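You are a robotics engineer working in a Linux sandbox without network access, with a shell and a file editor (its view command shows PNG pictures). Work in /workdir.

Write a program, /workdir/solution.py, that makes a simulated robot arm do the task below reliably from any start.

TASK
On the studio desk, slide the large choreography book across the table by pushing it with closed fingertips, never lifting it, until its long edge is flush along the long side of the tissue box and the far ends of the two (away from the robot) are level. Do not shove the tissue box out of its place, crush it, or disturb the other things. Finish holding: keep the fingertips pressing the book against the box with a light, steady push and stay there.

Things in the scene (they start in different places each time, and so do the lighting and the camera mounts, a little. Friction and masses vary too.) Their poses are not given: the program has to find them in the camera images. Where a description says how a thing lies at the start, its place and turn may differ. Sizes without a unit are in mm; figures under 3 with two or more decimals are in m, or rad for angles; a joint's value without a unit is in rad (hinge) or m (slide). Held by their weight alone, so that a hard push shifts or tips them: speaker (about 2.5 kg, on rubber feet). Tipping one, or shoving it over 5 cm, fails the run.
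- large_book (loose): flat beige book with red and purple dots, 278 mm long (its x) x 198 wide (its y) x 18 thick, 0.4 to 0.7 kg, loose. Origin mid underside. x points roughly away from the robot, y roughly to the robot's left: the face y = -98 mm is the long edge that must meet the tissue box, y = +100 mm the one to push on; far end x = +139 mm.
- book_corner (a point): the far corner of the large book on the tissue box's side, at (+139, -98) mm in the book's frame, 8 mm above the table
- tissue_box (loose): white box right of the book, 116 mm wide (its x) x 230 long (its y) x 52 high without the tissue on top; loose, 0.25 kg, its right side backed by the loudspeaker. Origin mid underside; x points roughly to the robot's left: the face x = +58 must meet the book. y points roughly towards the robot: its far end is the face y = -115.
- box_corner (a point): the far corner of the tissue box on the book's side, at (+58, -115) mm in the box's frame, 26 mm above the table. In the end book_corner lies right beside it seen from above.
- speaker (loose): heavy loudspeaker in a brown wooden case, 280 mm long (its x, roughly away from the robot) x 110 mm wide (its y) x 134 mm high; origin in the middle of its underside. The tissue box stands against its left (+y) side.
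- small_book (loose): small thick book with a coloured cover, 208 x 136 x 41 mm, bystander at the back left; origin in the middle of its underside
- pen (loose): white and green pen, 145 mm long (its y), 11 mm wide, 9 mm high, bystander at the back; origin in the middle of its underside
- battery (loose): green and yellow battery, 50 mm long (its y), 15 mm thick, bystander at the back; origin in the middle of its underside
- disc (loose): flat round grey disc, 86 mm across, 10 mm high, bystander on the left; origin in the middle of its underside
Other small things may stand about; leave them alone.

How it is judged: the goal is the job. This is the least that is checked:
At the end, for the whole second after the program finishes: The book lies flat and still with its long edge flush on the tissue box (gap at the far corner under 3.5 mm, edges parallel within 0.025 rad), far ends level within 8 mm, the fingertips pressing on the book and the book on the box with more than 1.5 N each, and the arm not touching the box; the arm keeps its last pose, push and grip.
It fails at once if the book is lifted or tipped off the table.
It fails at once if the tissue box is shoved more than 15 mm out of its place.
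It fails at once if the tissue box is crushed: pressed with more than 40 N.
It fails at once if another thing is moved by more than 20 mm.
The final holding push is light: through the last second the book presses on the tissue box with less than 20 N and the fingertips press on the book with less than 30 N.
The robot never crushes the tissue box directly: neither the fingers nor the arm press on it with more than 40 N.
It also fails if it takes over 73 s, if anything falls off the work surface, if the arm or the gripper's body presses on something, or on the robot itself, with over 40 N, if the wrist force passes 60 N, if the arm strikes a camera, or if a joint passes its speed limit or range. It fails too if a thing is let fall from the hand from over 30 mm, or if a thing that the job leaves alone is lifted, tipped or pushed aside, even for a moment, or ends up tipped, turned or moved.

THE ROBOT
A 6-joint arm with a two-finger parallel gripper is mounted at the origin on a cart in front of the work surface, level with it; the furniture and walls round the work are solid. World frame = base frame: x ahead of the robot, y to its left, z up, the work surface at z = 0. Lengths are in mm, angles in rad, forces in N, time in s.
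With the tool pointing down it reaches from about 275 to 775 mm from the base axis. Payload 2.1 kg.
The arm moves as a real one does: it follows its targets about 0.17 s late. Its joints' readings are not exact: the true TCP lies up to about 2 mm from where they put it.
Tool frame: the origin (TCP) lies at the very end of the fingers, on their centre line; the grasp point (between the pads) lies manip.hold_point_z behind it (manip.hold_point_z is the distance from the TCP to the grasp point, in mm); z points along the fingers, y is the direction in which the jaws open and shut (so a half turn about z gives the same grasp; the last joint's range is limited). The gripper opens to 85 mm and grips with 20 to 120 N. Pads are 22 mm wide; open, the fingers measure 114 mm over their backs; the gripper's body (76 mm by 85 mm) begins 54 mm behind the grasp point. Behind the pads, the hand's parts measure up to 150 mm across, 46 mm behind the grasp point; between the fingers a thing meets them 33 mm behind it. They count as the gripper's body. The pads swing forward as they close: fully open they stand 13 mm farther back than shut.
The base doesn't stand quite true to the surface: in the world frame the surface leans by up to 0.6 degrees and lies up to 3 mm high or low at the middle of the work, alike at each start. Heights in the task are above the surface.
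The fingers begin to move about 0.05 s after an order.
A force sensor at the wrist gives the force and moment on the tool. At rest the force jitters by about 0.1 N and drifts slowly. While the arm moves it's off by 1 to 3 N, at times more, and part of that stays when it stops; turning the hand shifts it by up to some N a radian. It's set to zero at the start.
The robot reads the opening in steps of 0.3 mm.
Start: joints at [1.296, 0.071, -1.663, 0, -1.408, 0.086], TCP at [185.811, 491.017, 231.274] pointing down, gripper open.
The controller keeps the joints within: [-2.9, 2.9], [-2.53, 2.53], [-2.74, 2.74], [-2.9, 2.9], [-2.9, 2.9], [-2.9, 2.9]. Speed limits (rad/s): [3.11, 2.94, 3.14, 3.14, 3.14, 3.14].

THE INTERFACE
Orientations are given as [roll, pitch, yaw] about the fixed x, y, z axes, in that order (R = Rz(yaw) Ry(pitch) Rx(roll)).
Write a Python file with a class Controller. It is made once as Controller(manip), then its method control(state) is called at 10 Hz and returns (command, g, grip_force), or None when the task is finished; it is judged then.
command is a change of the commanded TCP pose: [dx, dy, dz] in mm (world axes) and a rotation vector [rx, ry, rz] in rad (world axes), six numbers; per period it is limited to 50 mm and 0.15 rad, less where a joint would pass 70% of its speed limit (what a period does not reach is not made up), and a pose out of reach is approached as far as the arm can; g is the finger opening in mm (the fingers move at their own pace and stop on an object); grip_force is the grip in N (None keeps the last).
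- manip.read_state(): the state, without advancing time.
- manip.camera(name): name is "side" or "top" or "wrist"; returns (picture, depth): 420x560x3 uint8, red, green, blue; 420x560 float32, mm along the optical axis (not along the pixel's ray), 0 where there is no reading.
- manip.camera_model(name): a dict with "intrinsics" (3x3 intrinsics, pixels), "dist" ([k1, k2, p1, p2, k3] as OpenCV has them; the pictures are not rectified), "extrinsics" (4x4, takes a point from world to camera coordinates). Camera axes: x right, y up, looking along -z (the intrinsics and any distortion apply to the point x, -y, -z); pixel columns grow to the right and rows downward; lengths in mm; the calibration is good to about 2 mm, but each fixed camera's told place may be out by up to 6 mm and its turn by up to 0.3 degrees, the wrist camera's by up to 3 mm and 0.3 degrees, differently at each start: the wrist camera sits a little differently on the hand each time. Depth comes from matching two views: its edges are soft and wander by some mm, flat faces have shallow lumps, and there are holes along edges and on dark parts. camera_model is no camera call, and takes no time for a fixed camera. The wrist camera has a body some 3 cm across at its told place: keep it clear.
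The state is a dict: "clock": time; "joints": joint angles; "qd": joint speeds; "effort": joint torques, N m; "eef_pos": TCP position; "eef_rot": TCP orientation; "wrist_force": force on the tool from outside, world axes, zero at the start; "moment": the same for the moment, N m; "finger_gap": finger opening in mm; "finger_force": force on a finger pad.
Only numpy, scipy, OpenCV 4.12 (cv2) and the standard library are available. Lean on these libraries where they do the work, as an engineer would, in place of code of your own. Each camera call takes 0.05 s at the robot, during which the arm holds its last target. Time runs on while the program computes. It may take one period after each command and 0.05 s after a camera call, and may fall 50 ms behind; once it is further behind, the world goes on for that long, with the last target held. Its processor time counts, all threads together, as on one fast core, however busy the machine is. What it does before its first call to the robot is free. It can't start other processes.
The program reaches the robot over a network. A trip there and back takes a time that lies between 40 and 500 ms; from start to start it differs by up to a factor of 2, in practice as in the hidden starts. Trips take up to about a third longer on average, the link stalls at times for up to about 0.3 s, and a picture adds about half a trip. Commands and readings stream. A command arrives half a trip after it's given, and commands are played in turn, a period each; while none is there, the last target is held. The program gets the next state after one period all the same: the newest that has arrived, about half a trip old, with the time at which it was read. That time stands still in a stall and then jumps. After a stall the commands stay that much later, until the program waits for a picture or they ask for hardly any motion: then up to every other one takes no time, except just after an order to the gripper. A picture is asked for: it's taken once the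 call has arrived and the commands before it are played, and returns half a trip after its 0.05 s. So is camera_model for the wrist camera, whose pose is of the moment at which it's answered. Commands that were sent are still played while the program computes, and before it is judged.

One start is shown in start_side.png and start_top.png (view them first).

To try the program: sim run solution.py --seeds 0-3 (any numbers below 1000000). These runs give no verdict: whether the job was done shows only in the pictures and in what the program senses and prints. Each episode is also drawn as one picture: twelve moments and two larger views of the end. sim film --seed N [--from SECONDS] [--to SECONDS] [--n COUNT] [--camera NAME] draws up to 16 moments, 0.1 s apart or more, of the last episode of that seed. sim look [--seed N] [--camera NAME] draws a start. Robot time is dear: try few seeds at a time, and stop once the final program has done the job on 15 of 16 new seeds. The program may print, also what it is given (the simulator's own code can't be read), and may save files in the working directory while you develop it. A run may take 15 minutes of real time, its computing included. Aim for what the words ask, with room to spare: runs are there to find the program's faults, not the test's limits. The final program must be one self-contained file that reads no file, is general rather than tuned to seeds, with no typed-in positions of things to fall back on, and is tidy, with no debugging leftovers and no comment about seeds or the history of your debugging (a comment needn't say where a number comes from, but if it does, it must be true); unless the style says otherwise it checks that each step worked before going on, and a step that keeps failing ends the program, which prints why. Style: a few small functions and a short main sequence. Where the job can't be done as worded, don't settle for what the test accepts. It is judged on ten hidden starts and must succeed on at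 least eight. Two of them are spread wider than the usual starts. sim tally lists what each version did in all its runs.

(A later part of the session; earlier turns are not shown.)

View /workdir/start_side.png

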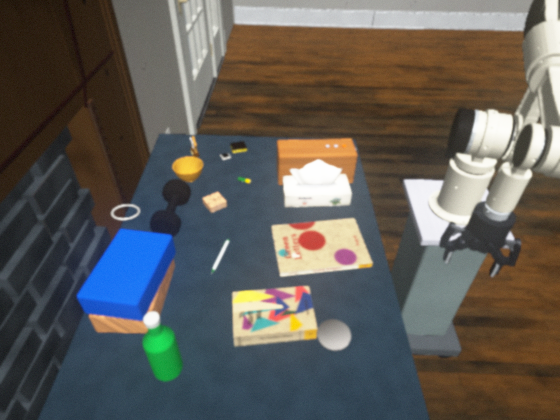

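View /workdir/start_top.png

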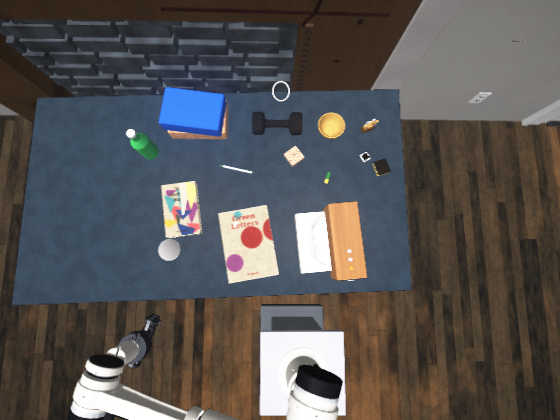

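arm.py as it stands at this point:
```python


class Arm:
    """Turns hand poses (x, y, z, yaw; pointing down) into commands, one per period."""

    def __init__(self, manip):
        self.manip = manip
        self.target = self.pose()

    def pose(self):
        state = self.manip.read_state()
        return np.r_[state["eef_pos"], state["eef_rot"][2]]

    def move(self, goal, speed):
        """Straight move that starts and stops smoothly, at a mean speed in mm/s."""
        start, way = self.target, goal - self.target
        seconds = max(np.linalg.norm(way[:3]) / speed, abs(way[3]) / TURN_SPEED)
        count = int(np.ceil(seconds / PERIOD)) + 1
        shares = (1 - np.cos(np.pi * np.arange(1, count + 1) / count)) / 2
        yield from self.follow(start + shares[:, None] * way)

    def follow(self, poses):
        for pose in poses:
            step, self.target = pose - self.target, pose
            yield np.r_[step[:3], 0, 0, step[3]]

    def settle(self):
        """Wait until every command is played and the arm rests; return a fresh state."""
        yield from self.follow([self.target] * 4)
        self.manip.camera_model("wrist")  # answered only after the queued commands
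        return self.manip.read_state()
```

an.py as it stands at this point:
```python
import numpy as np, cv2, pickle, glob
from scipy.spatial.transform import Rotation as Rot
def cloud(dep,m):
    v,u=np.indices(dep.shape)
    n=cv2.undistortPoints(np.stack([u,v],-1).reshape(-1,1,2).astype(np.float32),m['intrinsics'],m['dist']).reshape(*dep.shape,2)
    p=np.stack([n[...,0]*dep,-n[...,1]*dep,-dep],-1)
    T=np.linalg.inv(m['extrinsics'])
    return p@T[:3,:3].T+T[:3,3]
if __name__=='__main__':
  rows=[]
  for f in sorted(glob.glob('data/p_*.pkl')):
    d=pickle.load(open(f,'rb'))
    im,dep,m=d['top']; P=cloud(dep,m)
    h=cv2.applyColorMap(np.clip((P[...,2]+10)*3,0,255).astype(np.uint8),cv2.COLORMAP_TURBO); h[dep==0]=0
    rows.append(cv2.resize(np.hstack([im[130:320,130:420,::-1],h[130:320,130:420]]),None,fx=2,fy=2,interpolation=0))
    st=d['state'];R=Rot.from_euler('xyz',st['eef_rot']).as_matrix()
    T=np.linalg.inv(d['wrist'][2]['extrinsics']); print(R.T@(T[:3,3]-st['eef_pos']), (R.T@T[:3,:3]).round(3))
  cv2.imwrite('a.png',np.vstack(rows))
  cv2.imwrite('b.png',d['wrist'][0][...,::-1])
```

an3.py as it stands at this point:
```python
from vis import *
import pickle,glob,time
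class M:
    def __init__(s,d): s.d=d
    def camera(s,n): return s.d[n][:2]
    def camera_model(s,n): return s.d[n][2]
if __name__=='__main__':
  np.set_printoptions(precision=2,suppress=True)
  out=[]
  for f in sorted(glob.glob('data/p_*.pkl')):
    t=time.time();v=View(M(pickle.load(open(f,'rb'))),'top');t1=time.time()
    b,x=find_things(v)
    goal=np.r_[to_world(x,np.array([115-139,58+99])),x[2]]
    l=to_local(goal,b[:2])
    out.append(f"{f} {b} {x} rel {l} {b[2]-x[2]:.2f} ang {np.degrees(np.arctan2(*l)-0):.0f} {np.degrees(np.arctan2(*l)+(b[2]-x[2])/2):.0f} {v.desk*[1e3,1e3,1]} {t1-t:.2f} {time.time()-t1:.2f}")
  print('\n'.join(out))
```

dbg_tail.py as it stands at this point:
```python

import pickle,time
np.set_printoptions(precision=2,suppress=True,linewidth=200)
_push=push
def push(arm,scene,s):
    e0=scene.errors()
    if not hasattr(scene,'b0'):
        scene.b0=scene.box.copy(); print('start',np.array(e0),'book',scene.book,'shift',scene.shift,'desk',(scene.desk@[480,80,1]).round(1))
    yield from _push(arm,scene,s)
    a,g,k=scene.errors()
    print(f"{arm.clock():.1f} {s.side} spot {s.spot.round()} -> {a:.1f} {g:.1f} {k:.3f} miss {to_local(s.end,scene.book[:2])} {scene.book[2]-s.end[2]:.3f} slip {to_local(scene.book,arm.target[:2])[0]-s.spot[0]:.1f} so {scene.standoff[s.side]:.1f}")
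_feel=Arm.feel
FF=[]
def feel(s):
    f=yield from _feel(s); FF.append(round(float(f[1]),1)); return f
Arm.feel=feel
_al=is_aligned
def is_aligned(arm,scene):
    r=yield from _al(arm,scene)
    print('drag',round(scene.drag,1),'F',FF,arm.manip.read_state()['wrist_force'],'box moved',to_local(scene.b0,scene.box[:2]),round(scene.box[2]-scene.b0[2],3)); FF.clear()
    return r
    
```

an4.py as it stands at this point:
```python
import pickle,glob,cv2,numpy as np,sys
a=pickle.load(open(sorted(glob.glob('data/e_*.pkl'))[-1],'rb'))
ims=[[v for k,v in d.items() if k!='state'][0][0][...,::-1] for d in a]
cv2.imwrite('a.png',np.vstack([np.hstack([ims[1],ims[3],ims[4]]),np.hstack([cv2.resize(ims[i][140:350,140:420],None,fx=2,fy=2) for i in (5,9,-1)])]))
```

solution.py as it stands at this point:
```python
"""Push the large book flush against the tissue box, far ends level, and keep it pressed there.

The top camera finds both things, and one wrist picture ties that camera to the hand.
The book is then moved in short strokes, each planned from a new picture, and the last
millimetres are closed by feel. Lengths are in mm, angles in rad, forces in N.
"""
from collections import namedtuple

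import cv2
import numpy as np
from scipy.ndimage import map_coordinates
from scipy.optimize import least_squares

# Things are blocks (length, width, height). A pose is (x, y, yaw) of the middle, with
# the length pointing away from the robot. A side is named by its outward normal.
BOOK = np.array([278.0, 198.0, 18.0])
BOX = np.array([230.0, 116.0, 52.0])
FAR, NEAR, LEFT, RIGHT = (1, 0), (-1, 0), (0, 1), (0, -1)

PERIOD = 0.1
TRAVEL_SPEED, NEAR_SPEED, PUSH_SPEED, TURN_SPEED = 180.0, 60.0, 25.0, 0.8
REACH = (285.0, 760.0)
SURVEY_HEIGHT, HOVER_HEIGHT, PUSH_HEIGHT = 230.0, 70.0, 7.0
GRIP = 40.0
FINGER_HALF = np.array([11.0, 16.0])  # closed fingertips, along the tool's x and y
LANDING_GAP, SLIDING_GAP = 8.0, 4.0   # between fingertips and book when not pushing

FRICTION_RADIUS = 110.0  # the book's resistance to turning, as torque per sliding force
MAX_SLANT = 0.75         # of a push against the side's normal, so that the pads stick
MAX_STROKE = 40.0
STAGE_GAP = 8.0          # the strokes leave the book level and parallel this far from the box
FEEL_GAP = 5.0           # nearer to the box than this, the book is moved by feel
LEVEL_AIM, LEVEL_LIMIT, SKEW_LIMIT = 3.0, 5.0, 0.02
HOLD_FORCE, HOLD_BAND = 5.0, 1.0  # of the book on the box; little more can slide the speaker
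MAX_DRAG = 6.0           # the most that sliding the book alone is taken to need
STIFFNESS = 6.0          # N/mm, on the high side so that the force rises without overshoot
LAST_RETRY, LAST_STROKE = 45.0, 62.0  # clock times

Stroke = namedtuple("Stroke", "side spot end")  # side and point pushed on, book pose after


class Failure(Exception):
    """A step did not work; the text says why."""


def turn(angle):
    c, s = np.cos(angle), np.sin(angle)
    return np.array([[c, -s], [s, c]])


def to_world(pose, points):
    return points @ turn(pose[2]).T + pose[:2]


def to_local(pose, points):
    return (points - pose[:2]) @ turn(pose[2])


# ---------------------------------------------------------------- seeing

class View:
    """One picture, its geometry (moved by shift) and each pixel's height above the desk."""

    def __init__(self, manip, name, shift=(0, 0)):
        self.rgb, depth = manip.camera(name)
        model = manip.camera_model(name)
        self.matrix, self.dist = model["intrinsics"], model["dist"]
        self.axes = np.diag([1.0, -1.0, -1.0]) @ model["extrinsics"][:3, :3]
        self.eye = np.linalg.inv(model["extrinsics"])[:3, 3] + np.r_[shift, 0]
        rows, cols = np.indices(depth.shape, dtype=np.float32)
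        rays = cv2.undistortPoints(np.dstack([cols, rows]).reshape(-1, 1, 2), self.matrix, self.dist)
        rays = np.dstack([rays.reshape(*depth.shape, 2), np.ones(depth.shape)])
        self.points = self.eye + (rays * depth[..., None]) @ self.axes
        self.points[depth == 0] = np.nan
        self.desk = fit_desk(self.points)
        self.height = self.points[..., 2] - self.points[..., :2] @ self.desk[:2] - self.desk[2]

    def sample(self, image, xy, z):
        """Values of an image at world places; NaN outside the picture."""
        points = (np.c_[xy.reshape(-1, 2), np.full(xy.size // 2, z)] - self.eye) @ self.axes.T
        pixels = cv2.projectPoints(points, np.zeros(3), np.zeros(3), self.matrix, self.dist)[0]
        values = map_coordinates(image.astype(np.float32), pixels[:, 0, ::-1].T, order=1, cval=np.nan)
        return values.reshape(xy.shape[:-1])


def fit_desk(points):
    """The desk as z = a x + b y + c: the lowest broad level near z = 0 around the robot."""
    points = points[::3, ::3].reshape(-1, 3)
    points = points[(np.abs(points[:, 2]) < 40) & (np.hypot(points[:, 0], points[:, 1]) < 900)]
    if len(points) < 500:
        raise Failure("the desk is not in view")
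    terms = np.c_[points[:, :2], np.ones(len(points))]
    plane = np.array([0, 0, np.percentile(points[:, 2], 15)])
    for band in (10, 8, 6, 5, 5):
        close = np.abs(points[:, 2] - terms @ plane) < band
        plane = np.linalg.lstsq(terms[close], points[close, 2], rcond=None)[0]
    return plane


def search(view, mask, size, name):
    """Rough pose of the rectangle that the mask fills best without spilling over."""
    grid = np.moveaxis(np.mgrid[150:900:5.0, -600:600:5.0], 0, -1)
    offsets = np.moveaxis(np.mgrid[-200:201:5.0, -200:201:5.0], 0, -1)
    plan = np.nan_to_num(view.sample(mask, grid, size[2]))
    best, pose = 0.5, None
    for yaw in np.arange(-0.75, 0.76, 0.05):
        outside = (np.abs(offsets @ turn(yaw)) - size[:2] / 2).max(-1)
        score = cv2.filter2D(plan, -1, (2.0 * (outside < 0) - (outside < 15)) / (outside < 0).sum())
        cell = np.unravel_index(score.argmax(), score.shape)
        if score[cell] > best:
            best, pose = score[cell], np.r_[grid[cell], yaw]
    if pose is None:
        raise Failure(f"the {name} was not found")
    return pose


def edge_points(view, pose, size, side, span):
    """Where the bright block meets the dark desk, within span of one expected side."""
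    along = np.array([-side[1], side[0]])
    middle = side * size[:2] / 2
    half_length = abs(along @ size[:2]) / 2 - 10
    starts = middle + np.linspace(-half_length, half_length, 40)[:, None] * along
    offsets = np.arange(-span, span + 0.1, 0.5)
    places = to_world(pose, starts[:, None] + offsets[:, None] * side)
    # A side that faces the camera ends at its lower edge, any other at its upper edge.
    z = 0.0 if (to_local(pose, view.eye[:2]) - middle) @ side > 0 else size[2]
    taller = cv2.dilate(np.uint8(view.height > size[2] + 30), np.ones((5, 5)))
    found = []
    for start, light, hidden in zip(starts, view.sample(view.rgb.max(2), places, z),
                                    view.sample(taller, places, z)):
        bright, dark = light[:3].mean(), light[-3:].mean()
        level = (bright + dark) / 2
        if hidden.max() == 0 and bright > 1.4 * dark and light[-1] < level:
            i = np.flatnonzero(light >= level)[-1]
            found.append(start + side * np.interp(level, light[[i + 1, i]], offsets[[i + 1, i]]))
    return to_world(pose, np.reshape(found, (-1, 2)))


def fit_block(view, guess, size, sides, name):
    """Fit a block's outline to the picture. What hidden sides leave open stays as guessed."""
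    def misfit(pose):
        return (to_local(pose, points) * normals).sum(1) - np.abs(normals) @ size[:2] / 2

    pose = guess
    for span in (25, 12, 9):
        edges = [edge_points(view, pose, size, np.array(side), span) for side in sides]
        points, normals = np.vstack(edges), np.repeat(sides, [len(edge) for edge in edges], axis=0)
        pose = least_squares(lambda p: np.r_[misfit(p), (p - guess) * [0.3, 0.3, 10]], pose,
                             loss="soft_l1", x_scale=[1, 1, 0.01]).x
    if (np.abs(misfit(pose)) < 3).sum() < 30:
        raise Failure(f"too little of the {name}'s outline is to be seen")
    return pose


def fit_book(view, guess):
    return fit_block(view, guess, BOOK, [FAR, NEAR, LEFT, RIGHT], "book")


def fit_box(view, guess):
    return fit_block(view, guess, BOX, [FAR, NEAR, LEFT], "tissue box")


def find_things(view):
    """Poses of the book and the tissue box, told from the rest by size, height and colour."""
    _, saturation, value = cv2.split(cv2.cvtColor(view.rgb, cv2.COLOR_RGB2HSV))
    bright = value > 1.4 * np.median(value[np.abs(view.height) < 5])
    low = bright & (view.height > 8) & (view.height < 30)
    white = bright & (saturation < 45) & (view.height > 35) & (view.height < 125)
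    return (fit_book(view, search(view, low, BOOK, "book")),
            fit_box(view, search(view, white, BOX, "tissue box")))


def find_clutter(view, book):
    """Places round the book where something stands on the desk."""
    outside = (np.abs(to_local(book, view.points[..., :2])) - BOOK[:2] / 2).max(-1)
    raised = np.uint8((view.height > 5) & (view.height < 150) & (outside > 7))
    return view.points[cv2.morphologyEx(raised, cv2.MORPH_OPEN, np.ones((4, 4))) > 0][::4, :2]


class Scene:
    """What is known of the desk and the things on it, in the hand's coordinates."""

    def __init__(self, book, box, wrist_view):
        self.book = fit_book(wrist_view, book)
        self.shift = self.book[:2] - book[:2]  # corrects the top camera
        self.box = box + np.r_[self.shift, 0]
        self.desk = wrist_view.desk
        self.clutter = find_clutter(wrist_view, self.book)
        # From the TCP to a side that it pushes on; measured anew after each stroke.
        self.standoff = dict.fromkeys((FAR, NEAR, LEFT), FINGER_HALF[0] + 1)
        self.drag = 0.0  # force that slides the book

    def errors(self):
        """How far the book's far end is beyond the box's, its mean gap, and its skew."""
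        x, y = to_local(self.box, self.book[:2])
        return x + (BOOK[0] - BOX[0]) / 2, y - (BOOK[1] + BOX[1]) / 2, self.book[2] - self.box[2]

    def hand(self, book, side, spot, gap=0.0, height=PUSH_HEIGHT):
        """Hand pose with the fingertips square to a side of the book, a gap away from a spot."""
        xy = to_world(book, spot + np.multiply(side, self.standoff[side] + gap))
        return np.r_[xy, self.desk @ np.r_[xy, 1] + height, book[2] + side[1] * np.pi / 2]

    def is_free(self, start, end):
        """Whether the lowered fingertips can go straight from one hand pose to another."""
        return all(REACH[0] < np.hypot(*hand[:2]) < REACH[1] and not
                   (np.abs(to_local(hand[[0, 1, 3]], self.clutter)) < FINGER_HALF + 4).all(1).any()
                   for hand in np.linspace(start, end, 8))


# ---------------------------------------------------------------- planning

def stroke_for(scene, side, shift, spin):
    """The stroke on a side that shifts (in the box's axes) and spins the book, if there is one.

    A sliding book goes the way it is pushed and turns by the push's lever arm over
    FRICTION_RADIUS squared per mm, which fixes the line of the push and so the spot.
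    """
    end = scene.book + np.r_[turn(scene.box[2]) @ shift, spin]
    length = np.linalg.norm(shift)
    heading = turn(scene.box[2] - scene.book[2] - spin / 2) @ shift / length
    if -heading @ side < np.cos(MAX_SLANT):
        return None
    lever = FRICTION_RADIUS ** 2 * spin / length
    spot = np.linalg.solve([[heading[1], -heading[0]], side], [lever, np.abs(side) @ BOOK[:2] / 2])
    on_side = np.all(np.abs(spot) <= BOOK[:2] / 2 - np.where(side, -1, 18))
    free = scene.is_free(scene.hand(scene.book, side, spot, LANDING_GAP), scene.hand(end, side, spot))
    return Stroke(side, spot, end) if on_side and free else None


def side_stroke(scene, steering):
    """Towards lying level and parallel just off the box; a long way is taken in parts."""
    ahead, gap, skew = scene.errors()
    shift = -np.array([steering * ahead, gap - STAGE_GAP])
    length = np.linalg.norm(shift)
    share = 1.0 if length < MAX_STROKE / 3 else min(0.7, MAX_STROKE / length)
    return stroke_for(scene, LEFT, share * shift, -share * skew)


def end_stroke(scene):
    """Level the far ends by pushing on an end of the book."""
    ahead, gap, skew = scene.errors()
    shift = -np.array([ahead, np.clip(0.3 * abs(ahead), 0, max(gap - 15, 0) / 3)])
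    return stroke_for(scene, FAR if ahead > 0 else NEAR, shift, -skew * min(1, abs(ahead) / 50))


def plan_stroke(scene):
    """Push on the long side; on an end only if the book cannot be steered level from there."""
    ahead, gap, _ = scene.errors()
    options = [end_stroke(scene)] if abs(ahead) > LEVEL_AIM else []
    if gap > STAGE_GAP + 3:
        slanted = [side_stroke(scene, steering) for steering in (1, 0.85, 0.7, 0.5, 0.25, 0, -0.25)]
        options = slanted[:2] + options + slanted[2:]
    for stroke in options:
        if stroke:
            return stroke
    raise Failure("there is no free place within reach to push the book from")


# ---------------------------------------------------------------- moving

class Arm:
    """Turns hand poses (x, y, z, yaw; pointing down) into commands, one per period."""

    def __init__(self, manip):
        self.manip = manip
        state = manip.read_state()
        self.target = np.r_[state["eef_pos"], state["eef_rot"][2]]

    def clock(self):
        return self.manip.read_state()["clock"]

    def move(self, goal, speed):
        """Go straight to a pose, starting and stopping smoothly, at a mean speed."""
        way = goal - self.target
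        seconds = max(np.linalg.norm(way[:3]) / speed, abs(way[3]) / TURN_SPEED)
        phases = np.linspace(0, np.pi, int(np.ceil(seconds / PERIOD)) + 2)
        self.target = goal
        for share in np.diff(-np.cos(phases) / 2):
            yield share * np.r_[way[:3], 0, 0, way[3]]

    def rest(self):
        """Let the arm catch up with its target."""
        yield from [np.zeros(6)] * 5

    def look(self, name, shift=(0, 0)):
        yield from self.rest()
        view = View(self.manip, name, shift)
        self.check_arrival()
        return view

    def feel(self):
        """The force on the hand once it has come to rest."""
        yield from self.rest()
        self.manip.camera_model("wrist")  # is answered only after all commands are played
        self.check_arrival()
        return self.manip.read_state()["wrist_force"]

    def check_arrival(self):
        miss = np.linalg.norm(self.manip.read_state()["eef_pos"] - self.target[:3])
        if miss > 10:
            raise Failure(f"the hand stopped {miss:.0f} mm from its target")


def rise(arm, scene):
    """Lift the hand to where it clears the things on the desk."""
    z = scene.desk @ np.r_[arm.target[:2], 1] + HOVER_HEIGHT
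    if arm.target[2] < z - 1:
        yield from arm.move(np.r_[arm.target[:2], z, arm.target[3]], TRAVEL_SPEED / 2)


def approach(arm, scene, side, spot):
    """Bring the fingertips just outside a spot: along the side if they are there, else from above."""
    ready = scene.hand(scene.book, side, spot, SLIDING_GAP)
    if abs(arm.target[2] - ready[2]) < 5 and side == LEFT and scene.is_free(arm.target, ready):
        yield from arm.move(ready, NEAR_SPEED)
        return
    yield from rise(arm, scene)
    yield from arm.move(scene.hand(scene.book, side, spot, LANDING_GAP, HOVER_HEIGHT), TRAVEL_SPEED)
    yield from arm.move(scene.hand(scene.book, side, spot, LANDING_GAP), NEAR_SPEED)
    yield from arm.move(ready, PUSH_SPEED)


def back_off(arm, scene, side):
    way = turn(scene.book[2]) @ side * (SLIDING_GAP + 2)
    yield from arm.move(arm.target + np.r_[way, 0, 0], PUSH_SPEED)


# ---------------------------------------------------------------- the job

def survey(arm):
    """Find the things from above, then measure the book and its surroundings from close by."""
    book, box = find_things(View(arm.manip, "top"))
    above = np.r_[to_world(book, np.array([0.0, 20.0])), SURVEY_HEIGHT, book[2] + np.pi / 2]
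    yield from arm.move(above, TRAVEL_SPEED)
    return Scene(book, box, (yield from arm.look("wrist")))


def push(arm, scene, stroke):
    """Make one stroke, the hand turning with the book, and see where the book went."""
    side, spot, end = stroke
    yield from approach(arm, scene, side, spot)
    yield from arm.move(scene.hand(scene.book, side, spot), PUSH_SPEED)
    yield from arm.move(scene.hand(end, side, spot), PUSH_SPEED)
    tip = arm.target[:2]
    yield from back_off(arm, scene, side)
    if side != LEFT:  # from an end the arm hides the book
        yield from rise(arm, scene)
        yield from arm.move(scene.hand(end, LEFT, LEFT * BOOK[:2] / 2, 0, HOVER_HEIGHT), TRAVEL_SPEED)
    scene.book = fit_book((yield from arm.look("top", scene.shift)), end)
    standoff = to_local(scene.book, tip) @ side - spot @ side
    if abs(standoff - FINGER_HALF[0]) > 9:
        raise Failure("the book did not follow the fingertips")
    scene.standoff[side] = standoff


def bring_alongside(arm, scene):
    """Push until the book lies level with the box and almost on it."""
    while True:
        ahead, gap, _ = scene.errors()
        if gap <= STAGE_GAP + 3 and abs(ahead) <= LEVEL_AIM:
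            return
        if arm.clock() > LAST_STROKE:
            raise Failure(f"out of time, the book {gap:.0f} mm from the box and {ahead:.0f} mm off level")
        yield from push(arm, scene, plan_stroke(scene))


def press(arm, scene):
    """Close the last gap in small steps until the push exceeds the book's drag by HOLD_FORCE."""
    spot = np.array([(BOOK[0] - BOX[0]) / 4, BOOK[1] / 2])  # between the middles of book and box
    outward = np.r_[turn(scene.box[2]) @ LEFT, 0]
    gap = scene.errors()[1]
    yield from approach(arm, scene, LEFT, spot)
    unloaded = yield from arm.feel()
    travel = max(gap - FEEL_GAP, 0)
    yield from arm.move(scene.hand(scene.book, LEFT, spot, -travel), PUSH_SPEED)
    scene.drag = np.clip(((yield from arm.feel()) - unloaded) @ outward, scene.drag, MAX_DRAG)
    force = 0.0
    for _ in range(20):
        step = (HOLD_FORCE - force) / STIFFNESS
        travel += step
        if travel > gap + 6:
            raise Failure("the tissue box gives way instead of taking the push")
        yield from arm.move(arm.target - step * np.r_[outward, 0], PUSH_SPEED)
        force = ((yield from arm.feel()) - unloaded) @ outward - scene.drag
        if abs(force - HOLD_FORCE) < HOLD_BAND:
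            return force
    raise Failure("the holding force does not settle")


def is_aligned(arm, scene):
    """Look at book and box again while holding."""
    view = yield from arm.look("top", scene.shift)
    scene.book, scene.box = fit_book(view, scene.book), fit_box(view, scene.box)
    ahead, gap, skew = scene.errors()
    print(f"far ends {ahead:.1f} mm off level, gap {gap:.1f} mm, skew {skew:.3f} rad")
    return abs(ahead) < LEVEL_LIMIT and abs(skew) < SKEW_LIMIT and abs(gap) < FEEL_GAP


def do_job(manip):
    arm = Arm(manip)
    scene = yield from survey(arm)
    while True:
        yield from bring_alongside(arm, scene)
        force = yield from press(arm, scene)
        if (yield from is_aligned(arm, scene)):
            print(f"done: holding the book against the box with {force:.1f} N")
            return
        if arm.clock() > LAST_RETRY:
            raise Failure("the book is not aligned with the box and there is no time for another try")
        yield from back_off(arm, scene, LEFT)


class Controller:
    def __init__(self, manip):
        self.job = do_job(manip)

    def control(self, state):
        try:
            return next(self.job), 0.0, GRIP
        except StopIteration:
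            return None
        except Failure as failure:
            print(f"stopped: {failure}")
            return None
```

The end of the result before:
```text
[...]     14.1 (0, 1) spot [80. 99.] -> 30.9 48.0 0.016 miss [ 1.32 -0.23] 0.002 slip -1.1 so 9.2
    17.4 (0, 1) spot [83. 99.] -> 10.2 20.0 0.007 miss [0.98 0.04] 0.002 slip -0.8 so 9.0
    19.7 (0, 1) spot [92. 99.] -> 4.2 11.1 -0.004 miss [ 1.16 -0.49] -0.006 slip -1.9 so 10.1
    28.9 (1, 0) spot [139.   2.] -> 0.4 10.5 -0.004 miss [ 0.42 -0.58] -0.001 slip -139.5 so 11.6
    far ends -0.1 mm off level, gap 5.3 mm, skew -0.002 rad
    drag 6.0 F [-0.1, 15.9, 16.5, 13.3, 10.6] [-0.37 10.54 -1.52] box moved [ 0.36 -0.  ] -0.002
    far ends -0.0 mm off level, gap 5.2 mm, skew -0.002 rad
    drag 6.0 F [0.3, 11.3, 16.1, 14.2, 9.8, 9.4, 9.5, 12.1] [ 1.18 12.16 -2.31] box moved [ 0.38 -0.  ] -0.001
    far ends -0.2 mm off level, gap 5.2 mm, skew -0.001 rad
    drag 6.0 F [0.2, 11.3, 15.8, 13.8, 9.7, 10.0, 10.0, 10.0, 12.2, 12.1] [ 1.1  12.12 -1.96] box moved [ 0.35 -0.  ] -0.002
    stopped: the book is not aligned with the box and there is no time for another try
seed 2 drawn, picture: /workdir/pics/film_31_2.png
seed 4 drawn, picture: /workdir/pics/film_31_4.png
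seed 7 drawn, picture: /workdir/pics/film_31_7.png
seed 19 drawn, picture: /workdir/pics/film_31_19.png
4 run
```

```bash
cd /workdir; python3 - <<'E'
s=open('solution.py').read()
def rep(a,b):
    global s
    assert s.count(a)==1,a
    s=s.replace(a,b)
rep("""The top camera finds both things, and one wrist picture ties that camera to the hand.
The book is then moved in short strokes, each planned from a new picture, and the last
millimetres are closed by feel. Lengths""","""The top camera finds both things and the wrist camera measures them from close by.
The book is then moved in short strokes, each planned from a new top picture, and the
last millimetres are closed by feel. Lengths""")
rep('''    def __init__(self, book, box, wrist_view):
        self.book = fit_book(wrist_view, book)
        self.shift = self.book[:2] - book[:2]  # corrects the top camera
        self.box = box + np.r_[self.shift, 0]
        self.desk = wrist_view.desk
        self.clutter = find_clutter(wrist_view, self.book)
''','''    def __init__(self, book, box, book_view, box_view):
        self.book = fit_book(book_view, book)
        self.shift = self.book[:2] - book[:2]  # corrects the top camera
        self.box = fit_box(box_view, box + np.r_[self.shift, 0])
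        self.desk = book_view.desk
        self.clutter = find_clutter(book_view, self.book)
''')
a=s.index("def survey(");b=s.index("def push(")
s=s[:a]+'''def survey(arm):
    """Find the things from above, then look at each with the wrist camera over its left edge."""
    book, box = find_things(View(arm.manip, "top"))
    views = []
    for pose, size in ((book, BOOK), (box, BOX)):
        xy = to_world(pose, np.array([0, size[1] / 2 - SURVEY_INSET]))
        yield from arm.move(np.r_[xy, SURVEY_HEIGHT, pose[2] + np.pi / 2], TRAVEL_SPEED)
        views.append((yield from arm.look("wrist")))
    return Scene(book, box, *views)


'''+s[b:]
rep("GRIP = 40.0\n","SURVEY_INSET = 90.0  # of the TCP from an edge, so that the wrist camera is just inside it\nGRIP = 40.0\n")
rep("(1, 0.85, 0.7, 0.5, 0.25, 0, -0.25)","(1.2, 1, 0.85, 0.7, 0.5, 0.25, 0, -0.25)")
rep("slanted[:2] + options + slanted[2:]","slanted[:3] + options + slanted[3:]")
rep('''    scene.book, scene.box = fit_book(view, scene.book), fit_box(view, scene.box)
''','''    scene.book = fit_book(view, scene.book)
    scene.box[:2] = fit_block(view, scene.box, BOX, [FAR, NEAR], "tissue box")[:2]
''')
rep("""    yield from rise(arm, scene)
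    yield from arm.move(scene.hand(scene.book, side, spot, LANDING_GAP, HOVER_HEIGHT), TRAVEL_SPEED)
""","""    yield from rise(arm, scene)
    above = scene.hand(scene.book, side, spot, LANDING_GAP, HOVER_HEIGHT)
    yield from arm.move(np.r_[above[:2], arm.target[2], above[3]], TRAVEL_SPEED)
    yield from arm.move(above, TRAVEL_SPEED)
""")
rep("LEVEL_AIM, LEVEL_LIMIT, SKEW_LIMIT = 3.0,","LEVEL_AIM, LEVEL_LIMIT, SKEW_LIMIT = 3.5,")
open('solution.py','w').write(s)
E
cat >> dbg_tail.py <<'E'
_init=Scene.__init__
def init(s,book,box,v1,v2):
    _init(s,book,box,v1,v2)
    print('box wrist-top',to_local(s.box,box[:2]+s.shift),round(box[2]-s.box[2],3),'book yaw',round(book[2]-s.book[2],3),'desk2',(v2.desk@[480,80,1]).round(1))
    cv2.imwrite('data/w_%d.png'%s.book[0],np.hstack([v1.rgb,v2.rgb])[...,::-1])
Scene.__init__=init
E
cat solution.py dbg_tail.py > dbg.py; sim run dbg.py --seeds 4,19,15,17; python3 -c "
import cv2,glob,numpy as np
cv2.imwrite('a.png',np.vstack([cv2.imread(f) for f in glob.glob('data/w_*.png')[:3]]))"
```

View /workdir/a.png

```text
seed 4: ran (33.57 s, 1.34 s of it while the program computed)
  peaks (forces smoothed over 0.04 s; joint_speed as a share of its limit): {'wrist_N': 5.32, 'joint_speed': 0.2}
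  printed:
    box wrist-top [-1.41 -5.51] 0.002 book yaw 0.006 desk2 -4.4
    start [ 65.52 111.05  -0.19] book [533.92  49.65  -0.23] shift [ 3.37 -4.31] desk -4.1
    15.6 (0, 1) spot [33. 99.] -> 43.3 81.5 -0.119 miss [1.74 2.46] 0.012 slip -0.1 so 9.2
    19.1 (0, 1) spot [39. 99.] -> 21.7 48.7 -0.056 miss [1.5  0.02] 0.011 slip 0.0 so 8.8
    22.2 (0, 1) spot [42. 99.] -> 5.0 20.0 -0.010 miss [ 1.54 -0.17] 0.007 slip -0.5 so 8.7
    24.4 (0, 1) spot [39. 99.] -> 1.3 11.5 -0.006 miss [ 0.52 -0.07] -0.003 slip -0.8 so 8.8
    26.6 (0, 1) spot [23. 99.] -> 0.2 8.1 0.001 miss [0.46 0.14] 0.001 slip -0.3 so 8.7
    far ends 1.2 mm off level, gap 0.7 mm, skew -0.004 rad
    drag 1.0 F [-0.1, 0.9, 0.9, 0.7, 1.4, 5.4] [-1.46  5.18 -0.76] box moved [-1.42 -0.01] 0.0
    done: holding the book against the box with 4.4 N
seed 19: ran (33.32 s, 1.23 s of it while the program computed)
  peaks (forces smoothed over 0.04 s; joint_speed as a share of its limit): {'wrist_N': 7.58, 'joint_speed': 0.24}
  printed:
    box wrist-top [-0.32 -6.7 ] 0.015 book yaw 0.019 desk2 -0.4
    start [ 72.48 105.39   0.02] book [514.39  29.64  -0.07] shift [-6.45 -7.32] desk -1.7
    15.8 (0, 1) spot [94. 99.] -> 46.2 76.3 0.033 miss [0.34 0.76] 0.020 slip 1.9 so 9.4
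    19.2 (0, 1) spot [91. 99.] -> 21.8 44.8 0.023 miss [ 0.78 -0.45] 0.005 slip -0.3 so 9.4
    22.4 (0, 1) spot [80. 99.] -> 4.3 19.1 0.006 miss [0.86 0.03] -0.001 slip -1.0 so 9.4
    25.0 (0, 1) spot [54. 99.] -> -0.3 8.3 0.002 miss [0.61 0.34] 0.002 slip -0.4 so 8.9
    far ends 0.3 mm off level, gap 0.8 mm, skew -0.002 rad
    drag 2.9 F [0.1, 3.0, 3.4, 6.2, 7.0, 7.1, 7.2] [-1.5   7.22  0.85] box moved [-0.06 -0.  ] 0.0
    done: holding the book against the box with 4.0 N
seed 15: ran (33.57 s, 1.25 s of it while the program computed)
  peaks (forces smoothed over 0.04 s; joint_speed as a share of its limit): {'wrist_N': 6.58, 'joint_speed': 0.24}
  printed:
    box wrist-top [-0.35 -7.04] 0.011 book yaw 0.011 desk2 -1.3
    start [ 44.97 112.67   0.15] book [490.98  75.32   0.  ] shift [-5.32 -3.66] desk -0.2
    15.6 (0, 1) spot [87. 99.] -> 26.6 77.3 0.111 miss [-0.    0.16] 0.011 slip 1.0 so 10.9
    19.1 (0, 1) spot [76. 99.] -> 10.7 40.7 0.053 miss [ 0.8  -0.28] 0.000 slip -1.1 so 11.1
    22.1 (0, 1) spot [63. 99.] -> 2.3 17.5 0.018 miss [ 0.54 -0.29] 0.002 slip -0.6 so 11.3
    24.5 (0, 1) spot [51. 99.] -> -0.2 8.1 0.001 miss [0.28 0.14] 0.001 slip -0.2 so 11.1
    far ends -0.0 mm off level, gap -0.4 mm, skew 0.001 rad
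    drag 1.8 F [-0.1, 1.7, 2.0, 1.6, 1.8, 3.8, 4.8, 6.6] [-1.42  6.83 -0.05] box moved [ 0.26 -0.  ] 0.0
    done: holding the book against the box with 4.6 N
seed 17: ran (31.2 s, 1.24 s of it while the program computed)
  peaks (forces smoothed over 0.04 s; joint_speed as a share of its limit): {'wrist_N': 6.59, 'joint_speed': 0.22}
  printed:
    box wrist-top [-0.13 -3.6 ] 0.011 book yaw 0.014 desk2 1.1
    start [44.3  97.69 -0.15] book [569.01 160.86  -0.04] shift [ 5.14 -1.32] desk 0.8
    15.1 (0, 1) spot [24. 99.] -> 26.6 66.5 -0.079 miss [2.36 3.46] 0.015 slip -0.3 so 8.2
    18.6 (0, 1) spot [31. 99.] -> 8.6 31.4 -0.026 miss [1.13 0.03] 0.006 slip -0.2 so 8.0
    21.2 (0, 1) spot [28. 99.] -> 1.9 15.1 -0.005 miss [0.53 0.09] 0.002 slip -0.2 so 7.8
    23.5 (0, 1) spot [22. 99.] -> -0.1 7.6 -0.002 miss [ 0.27 -0.36] -0.002 slip -0.5 so 8.3
    far ends -0.2 mm off level, gap 0.7 mm, skew -0.000 rad
    drag 1.6 F [0.2, 1.8, 1.5, 1.5, 1.8, 4.2, 6.3] [-2.96  6.19 -0.52] box moved [ 0.31 -0.  ] 0.0
    done: holding the book against the box with 4.7 N
seed 4 drawn, picture: /workdir/pics/film_35_4.png
seed 15 drawn, picture: /workdir/pics/film_35_15.png
seed 17 drawn, picture: /workdir/pics/film_35_17.png
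seed 19 drawn, picture: /workdir/pics/film_35_19.png
4 run
```

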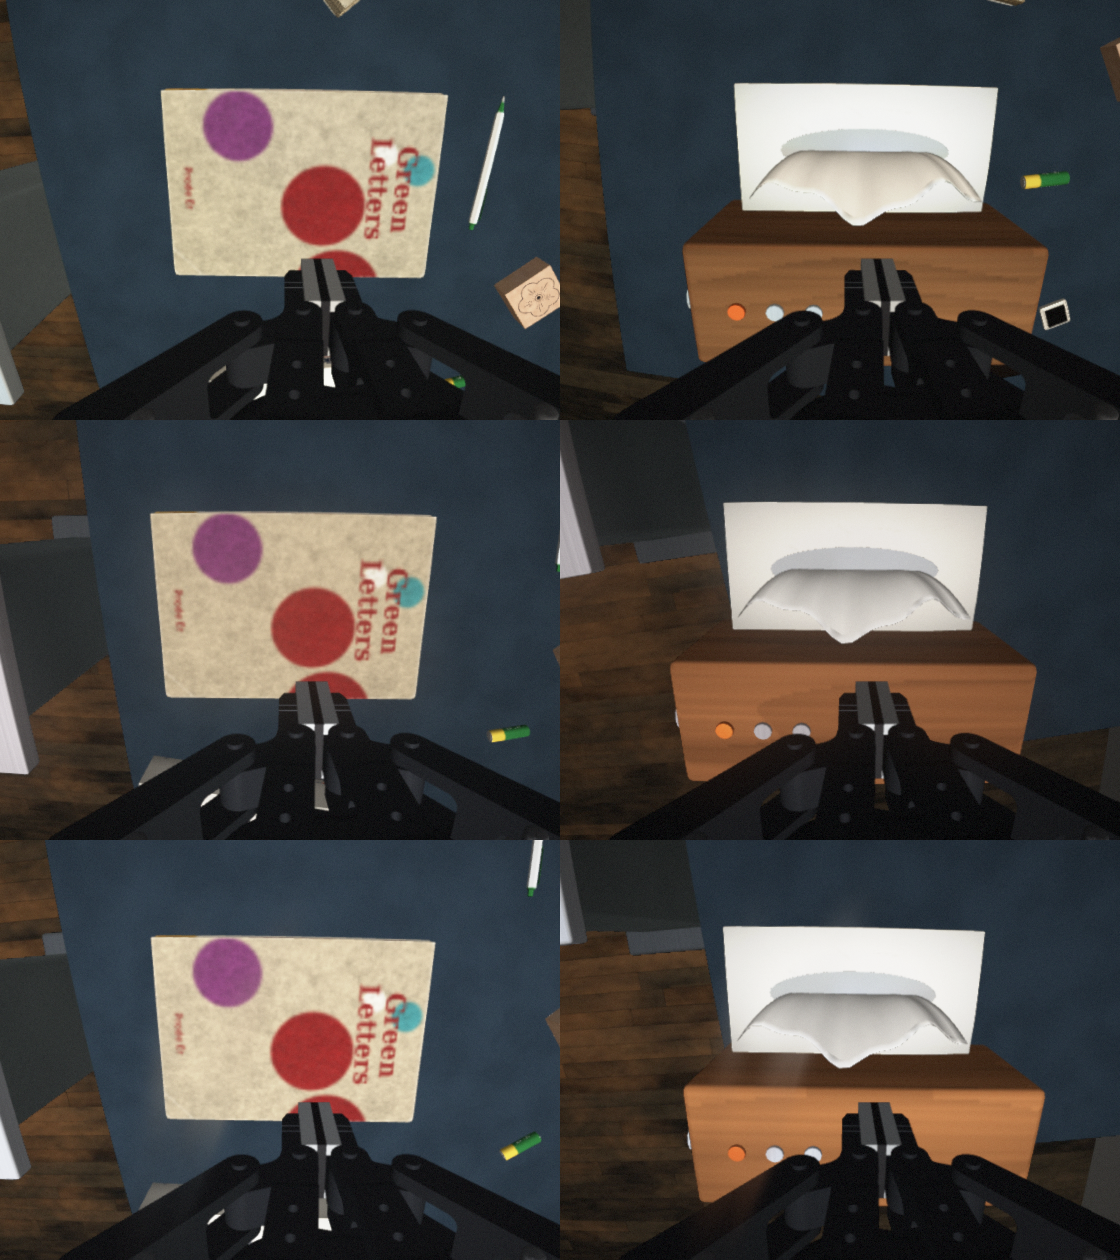

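```bash
cd /workdir; python3 - <<'E'
s=open('solution.py').read()
def rep(a,b):
    global s
    assert s.count(a)==1,a
    s=s.replace(a,b)
rep('''        self.book = fit_book(book_view, book)
        self.shift = self.book[:2] - book[:2]  # corrects the top camera
        self.box = fit_box(box_view, box + np.r_[self.shift, 0])
        self.desk = book_view.desk
        self.clutter = find_clutter(book_view, self.book)
''','''        # The cameras are tied together on the book: the top camera's places are shifted to
        # agree with the wrist camera's, and the wrist camera's yaws with the top camera's.
        close_book = fit_book(book_view, book)
        offset = close_book - book
        self.shift = offset[:2]
        self.book = np.r_[close_book[:2], book[2]]
        self.box = fit_box(box_view, box + offset) - [0, 0, offset[2]]
        self.desk = book_view.desk
        self.clutter = find_clutter(book_view, close_book)
''')
a=s.index("def press(");b=s.index("def is_aligned")
s=s[:a]+'''def press(arm, scene):
    """Close the last gap in small steps until the push exceeds the book's drag by HOLD_FORCE.

    The steps also give way to any force along the edge, so the book cannot jam on a corner.
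    """
    spot = np.array([(BOOK[0] - BOX[0]) / 4, BOOK[1] / 2])  # between the middles of book and box
    outward = turn(scene.box[2]) @ LEFT
    gap = scene.errors()[1]
    flush = scene.hand(scene.book, LEFT, spot, -gap)[:2]
    yield from approach(arm, scene, LEFT, spot)
    unloaded = yield from arm.feel()
    yield from arm.move(scene.hand(scene.book, LEFT, spot, -max(gap - FEEL_GAP, 0)), PUSH_SPEED)
    force = (yield from arm.feel()) - unloaded
    scene.drag = np.clip(force @ outward, scene.drag, MAX_DRAG)
    for _ in range(25):
        excess = force - (scene.drag + HOLD_FORCE) * outward
        if np.linalg.norm(excess) < HOLD_BAND:
            return force @ outward - scene.drag
        if (flush - arm.target[:2]) @ outward > 6:
            raise Failure("the tissue box gives way instead of taking the push")
        yield from arm.move(arm.target + np.r_[excess / STIFFNESS, 0, 0], PUSH_SPEED)
        force = (yield from arm.feel()) - unloaded
    raise Failure("the holding force does not settle")


'''+s[b:]
rep('"""The force on the hand once','"""The horizontal force on the hand once')
rep('["wrist_force"]','["wrist_force"][:2]')
open('solution.py','w').write(s)
d=open('dbg_tail.py').read()
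d=d.replace("FF.append(round(float(f[1]),1))","FF.append(f)").replace("'F',FF,","'F',[tuple(((f-FF[0])@turn(scene.box[2])).round(1).tolist()) for f in FF[1:]],")
d=d.replace("    cv2.imwrite('data/w_","    #cv2.imwrite('data/w_")
open('dbg_tail.py','w').write(d)
E
cat > truth_tail.py <<'E'
_al2=is_aligned
def is_aligned(arm,scene):
    r=yield from _al2(arm,scene)
    if not r: return r
    yield from back_off(arm,scene,LEFT)
    yield from arm.move(np.r_[arm.target[:2],200,arm.target[3]],200)
    yield from arm.move(np.r_[to_world(scene.box,np.array([0,58-70.])),200,arm.target[3]],200)
    v=yield from arm.look('wrist')
    b=fit_block(v,scene.book,BOOK,[FAR,NEAR,LEFT],'b'); x=fit_block(v,scene.box,BOX,[FAR,NEAR],'x')
    print('TRUTH level',(to_local(x,to_world(b,np.array([139,-99.])))[0]-115).round(1),'skew',round(b[2]-x[2],4))
    cv2.imwrite('data/t_%d.png'%scene.box[0],v.rgb[...,::-1])
    return r
E
cat solution.py dbg_tail.py truth_tail.py > dbg.py; sim run dbg.py --seeds 19,17,5,18; python3 -c "
import cv2,glob,numpy as np
cv2.imwrite('a.png',np.vstack([cv2.resize(cv2.imread(f)[20:170,40:540],None,fx=2.5,fy=2.5) for f in glob.glob('data/t_*.png')]))"
```

View /workdir/a.png

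```text
seed 19: ran (50.79 s, 1.69 s of it while the program computed)
  peaks (forces smoothed over 0.04 s; joint_speed as a share of its limit): {'wrist_N': 7.41, 'joint_speed': 0.31}
  printed:
    box wrist-top [-0.44 -6.69] -0.004 book yaw 0.0 desk2 -0.4
    start [ 77.32 104.45   0.02] book [514.39  29.64  -0.05] shift [-6.45 -7.32] desk -1.7
    15.8 (0, 1) spot [85. 99.] -> 54.2 75.2 0.023 miss [1.94 1.89] 0.010 slip -0.8 so 9.3
    19.1 (0, 1) spot [87. 99.] -> 30.3 43.9 0.012 miss [ 1.22 -0.12] -0.001 slip -1.3 so 9.4
    22.3 (0, 1) spot [89. 99.] -> 9.9 18.6 0.005 miss [ 0.81 -0.23] 0.002 slip -0.6 so 9.5
    24.4 (0, 1) spot [86. 99.] -> 4.5 11.7 0.002 miss [0.5  0.57] 0.001 slip -0.4 so 8.9
    33.9 (1, 0) spot [139.  -1.] -> 0.5 11.5 0.002 miss [ 0.49 -0.23] 0.000 slip -139.5 so 11.5
    37.6 (0, 1) spot [24. 99.] -> 0.1 6.6 -0.002 miss [ 0.16 -1.42] -0.002 slip -0.5 so 10.4
    far ends 0.2 mm off level, gap -0.5 mm, skew -0.006 rad
    drag 1.4 F [(-0.0, 1.4), (0.1, 1.6), (-0.1, 1.6), (0.1, 1.6), (-0.4, 1.8), (-0.0, 1.8), (-0.8, 4.6), (-0.3, 6.9)] [ 0.39  7.31 -2.74] box moved [-0.48  0.  ] 0.0
    TRUTH level 0.3 skew -0.0081
    done: holding the book against the box with 5.5 N
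seed 17: ran (38.13 s, 1.38 s of it while the program computed)
  peaks (forces smoothed over 0.04 s; joint_speed as a share of its limit): {'wrist_N': 6.52, 'joint_speed': 0.22}
  printed:
    box wrist-top [-0.18 -3.6 ] -0.003 book yaw 0.0 desk2 1.1
    start [47.83 97.39 -0.15] book [569.01 160.86  -0.03] shift [ 5.14 -1.32] desk 0.8
    15.1 (0, 1) spot [28. 99.] -> 29.7 67.0 -0.086 miss [3.16 3.62] 0.009 slip -1.8 so 8.2
    18.6 (0, 1) spot [35. 99.] -> 10.2 32.7 -0.031 miss [ 1.16 -0.03] 0.006 slip -0.2 so 8.0
    21.1 (0, 1) spot [32. 99.] -> 2.5 15.5 -0.006 miss [0.83 0.11] 0.003 slip -0.4 so 7.8
    23.3 (0, 1) spot [28. 99.] -> -0.3 7.1 -0.004 miss [ 0.21 -0.88] -0.004 slip -0.6 so 8.8
    far ends -0.5 mm off level, gap -0.1 mm, skew -0.004 rad
    drag 2.2 F [(0.6, 2.2), (0.3, 2.3), (0.3, 1.9), (0.5, 1.9), (0.4, 2.1), (0.2, 2.7), (-1.3, 6.1), (-1.2, 6.2), (-0.8, 6.5), (-0.2, 6.9)] [-1.2   6.37 -1.45] box moved [ 0.14 -0.  ] 0.0
    TRUTH level -0.8 skew -0.0002
    done: holding the book against the box with 4.7 N
seed 5: ran (37.11 s, 1.38 s of it while the program computed)
  peaks (forces smoothed over 0.04 s; joint_speed as a share of its limit): {'wrist_N': 7.35, 'joint_speed': 0.2}
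  printed:
    box wrist-top [-1.7  -4.61] -0.004 book yaw 0.0 desk2 -5.3
    start [ 44.06 114.07  -0.12] book [538.33 126.3   -0.19] shift [0.31 1.1 ] desk -5.6
    15.1 (0, 1) spot [24. 99.] -> 28.6 81.9 -0.072 miss [2.07 3.77] 0.009 slip -0.8 so 8.0
    18.6 (0, 1) spot [28. 99.] -> 13.0 45.5 -0.030 miss [ 1.23 -0.03] 0.007 slip -0.3 so 7.9
    21.6 (0, 1) spot [29. 99.] -> 3.1 19.2 -0.005 miss [ 0.99 -0.05] 0.004 slip -0.4 so 7.8
    23.8 (0, 1) spot [27. 99.] -> -0.2 8.1 0.000 miss [0.39 0.06] 0.000 slip -0.3 so 7.8
    far ends 1.1 mm off level, gap -0.3 mm, skew -0.005 rad
    drag 2.0 F [(0.3, 2.0), (0.1, 1.6), (0.3, 2.0), (0.0, 1.9), (0.3, 1.9), (-1.1, 4.9), (-0.9, 6.2), (-0.0, 6.9)] [ 0.02  6.74 -2.45] box moved [-1.53  0.  ] 0.0
    TRUTH level 1.7 skew -0.0213
    done: holding the book against the box with 4.9 N
seed 18: ran (38.98 s, 1.36 s of it while the program computed)
  peaks (forces smoothed over 0.04 s; joint_speed as a share of its limit): {'wrist_N': 6.88, 'joint_speed': 0.27}
  printed:
    box wrist-top [-0.06  0.67] -0.0 book yaw 0.0 desk2 0.1
    start [ 50.09 100.36   0.09] book [456.31 234.42   0.15] shift [-2.21 -6.68] desk -0.0
    14.4 (0, 1) spot [88. 99.] -> 28.5 67.3 0.060 miss [0.22 0.48] 0.001 slip -0.3 so 11.4
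    18.0 (0, 1) spot [75. 99.] -> 9.4 32.8 0.025 miss [0.9  0.08] 0.000 slip -1.1 so 11.3
    20.8 (0, 1) spot [59. 99.] -> 1.9 15.7 0.006 miss [0.4  0.27] -0.002 slip -0.7 so 11.1
    23.2 (0, 1) spot [39. 99.] -> -0.1 6.8 -0.006 miss [ 0.27 -1.23] -0.006 slip -1.0 so 12.6
    far ends -1.0 mm off level, gap -0.9 mm, skew -0.002 rad
    drag 1.8 F [(0.3, 1.8), (0.1, 2.1), (-0.3, 1.8), (-0.2, 2.0), (-0.2, 1.9), (-0.5, 1.9), (-1.9, 4.7), (-1.5, 5.0), (-1.4, 4.9), (-1.1, 5.9), (-0.5, 6.4)] [-0.53  6.1  -1.78] box moved [ 0.8  -0.01] 0.0
    TRUTH level -1.4 skew -0.004
    done: holding the book against the box with 4.6 N
seed 5 drawn, picture: /workdir/pics/film_39_5.png
seed 17 drawn, picture: /workdir/pics/film_39_17.png
seed 18 drawn, picture: /workdir/pics/film_39_18.png
seed 19 drawn, picture: /workdir/pics/film_39_19.png
4 run
```

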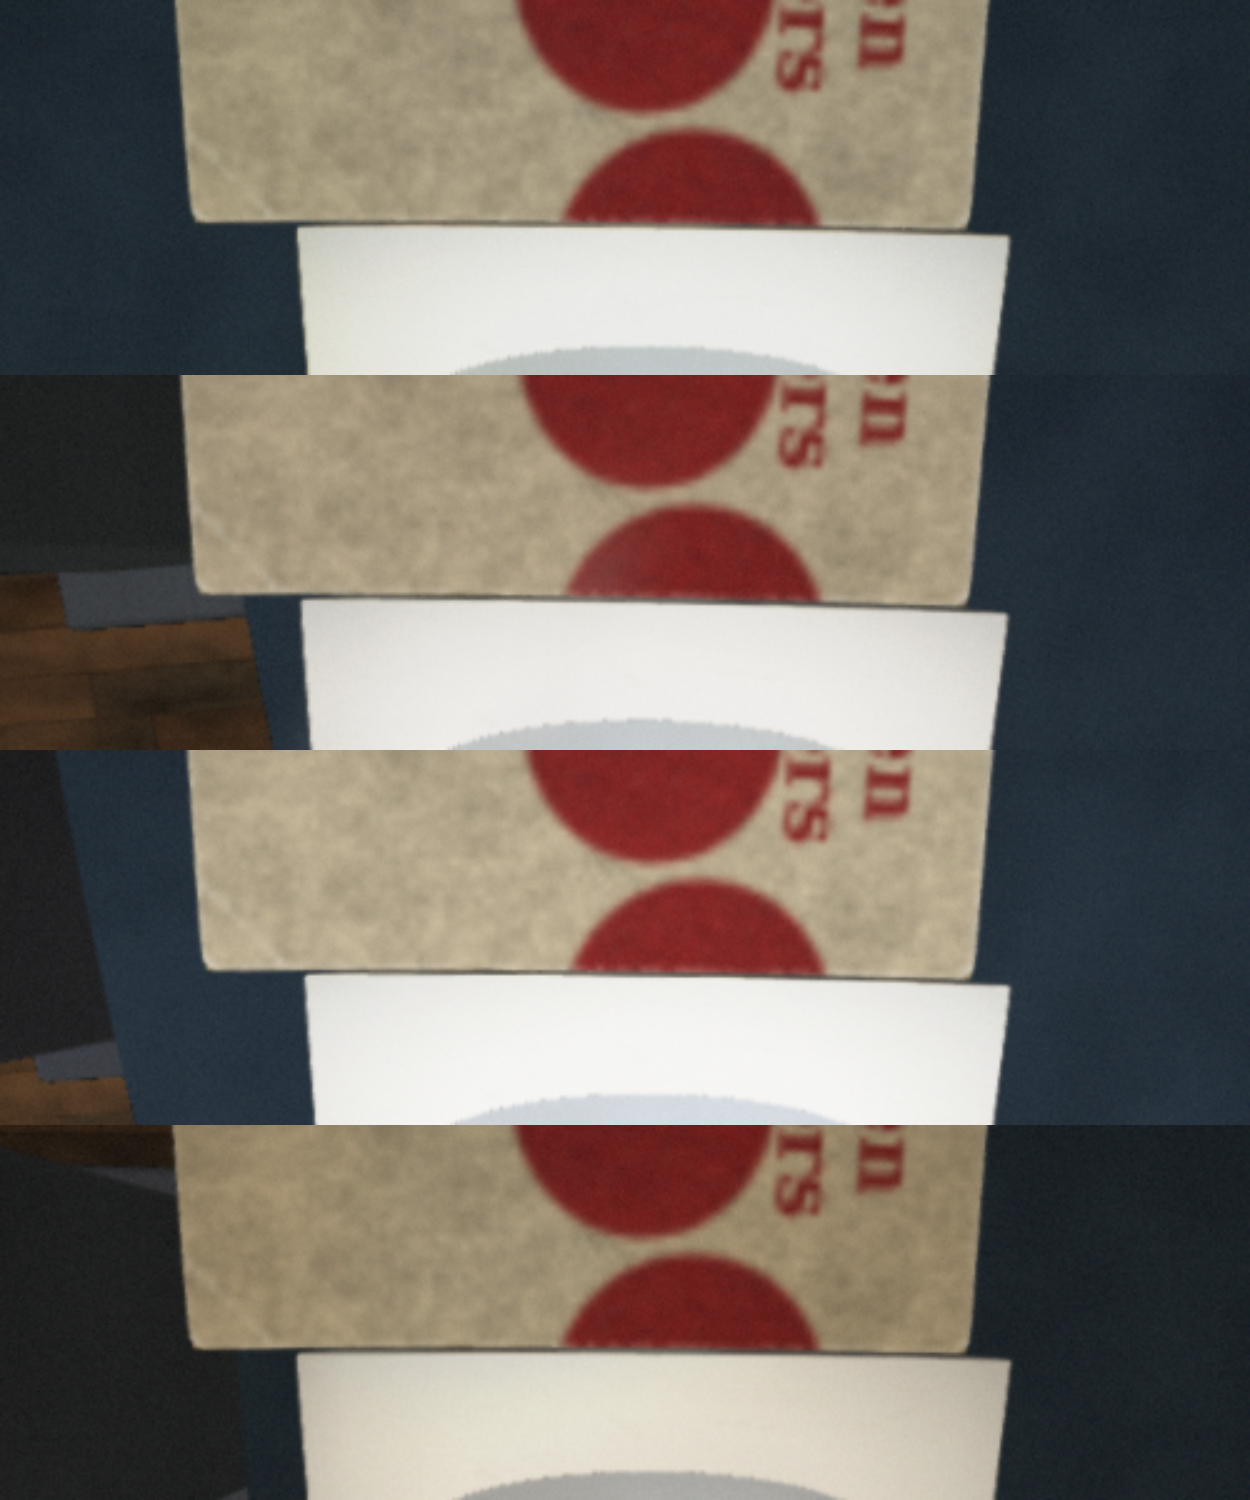

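```bash
cd /workdir; cat > an6.py <<'E'
from an3 import *
a=pickle.load(open(sorted(glob.glob('data/e_*.pkl'))[-1],'rb'))
v=View(M(a[1]),'wrist'); st=a[1]['state']; R=Rotation.from_euler('xyz',st['eef_rot']).as_matrix()
p=(v.points.reshape(-1,3)-st['eef_pos'])@R; p=p[np.isfinite(p[:,0])]
for z in range(0,70,5):
    q=p[(-p[:,2]>z)&(-p[:,2]<z+5)]
    if len(q)>20: print(z,len(q),np.percentile(q[:,0],[2,98]).round(),np.percentile(q[:,1],[1,99]).round())
E
python3 an6.py
python3 - <<'E'
s=open('solution.py').read()
def rep(a,b):
    global s
    assert s.count(a)==1,a
    s=s.replace(a,b)
a=s.index("def plan_stroke(");b=s.index("# ---------------------------------------------------------------- moving")
s=s[:a]+'''def plan_stroke(scene):
    """Push on the long side; on an end only if the book cannot be steered level from there."""
    ahead, gap, _ = scene.errors()
    levelling = end_stroke(scene) if abs(ahead) > LEVEL_AIM else None
    if gap > STAGE_GAP + STAGE_BAND:
        for steering in np.arange(1.2, -0.4, -0.05):
            if levelling and (1 - steering) * abs(ahead) > 2 + gap / 10:
                break
            if stroke := side_stroke(scene, steering):
                return stroke
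        if not levelling:
            raise Failure("there is no free place within reach to push the book from")
    return levelling


'''+s[b:]
a=s.index("def bring_alongside(");b=s.index("def press(")
s=s[:a]+'''def bring_alongside(arm, scene):
    """Push until the book lies level with the box and almost on it."""
    while stroke := plan_stroke(scene):
        if arm.clock() > LAST_STROKE:
            raise Failure("out of time before the book was alongside the box")
        yield from push(arm, scene, stroke)


'''+s[b:]
rep('''"""Towards lying level and parallel just off the box; a long way is taken in parts."""''',
'''"""Towards lying parallel just off the box; a long way is taken in parts.

    Steering 1 heads straight for level far ends, more gets there early, 0 goes straight across.
    """''')
rep("STAGE_GAP = 8.0          # the strokes leave the book level and parallel this far from the box","STAGE_GAP, STAGE_BAND = 8.0, 3.0  # the strokes leave the book this far from the box")
rep("MAX_SLANT = 0.75  ","MAX_SLANT = 0.8   ")
rep("    scene.drag = np.clip(force @ outward, scene.drag, MAX_DRAG)\n","    if gap > FEEL_GAP + 1:\n        scene.drag = np.clip(force @ outward, 0, MAX_DRAG)\n")
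rep("self.drag = 0.0  # force that slides the book","self.drag = MAX_DRAG / 2  # force that slides the book, until it is measured")
rep("45.0, 62.0","50.0, 62.0")
open('solution.py','w').write(s)
E
```

```text
0 50 [-42.  10.] [-64.  68.]
5 98 [-30.  11.] [-47.  35.]
10 262 [-22.  12.] [-41.  39.]
15 368 [-16.  12.] [-43.  45.]
20 456 [-23.  12.] [-47.  49.]
25 477 [-24.  12.] [-41.  50.]
30 434 [-23.  12.] [-50.  59.]
35 631 [-20.  12.] [-45.  47.]
40 596 [-20.  13.] [-54.  56.]
45 1322 [-16.  14.] [-48.  42.]
50 2292 [-11.  14.] [-41.  40.]
55 4359 [-8. 13.] [-39.  36.]
60 2556 [-9. 15.] [-48.  46.]
65 2779 [-8. 17.] [-53.  49.]
```

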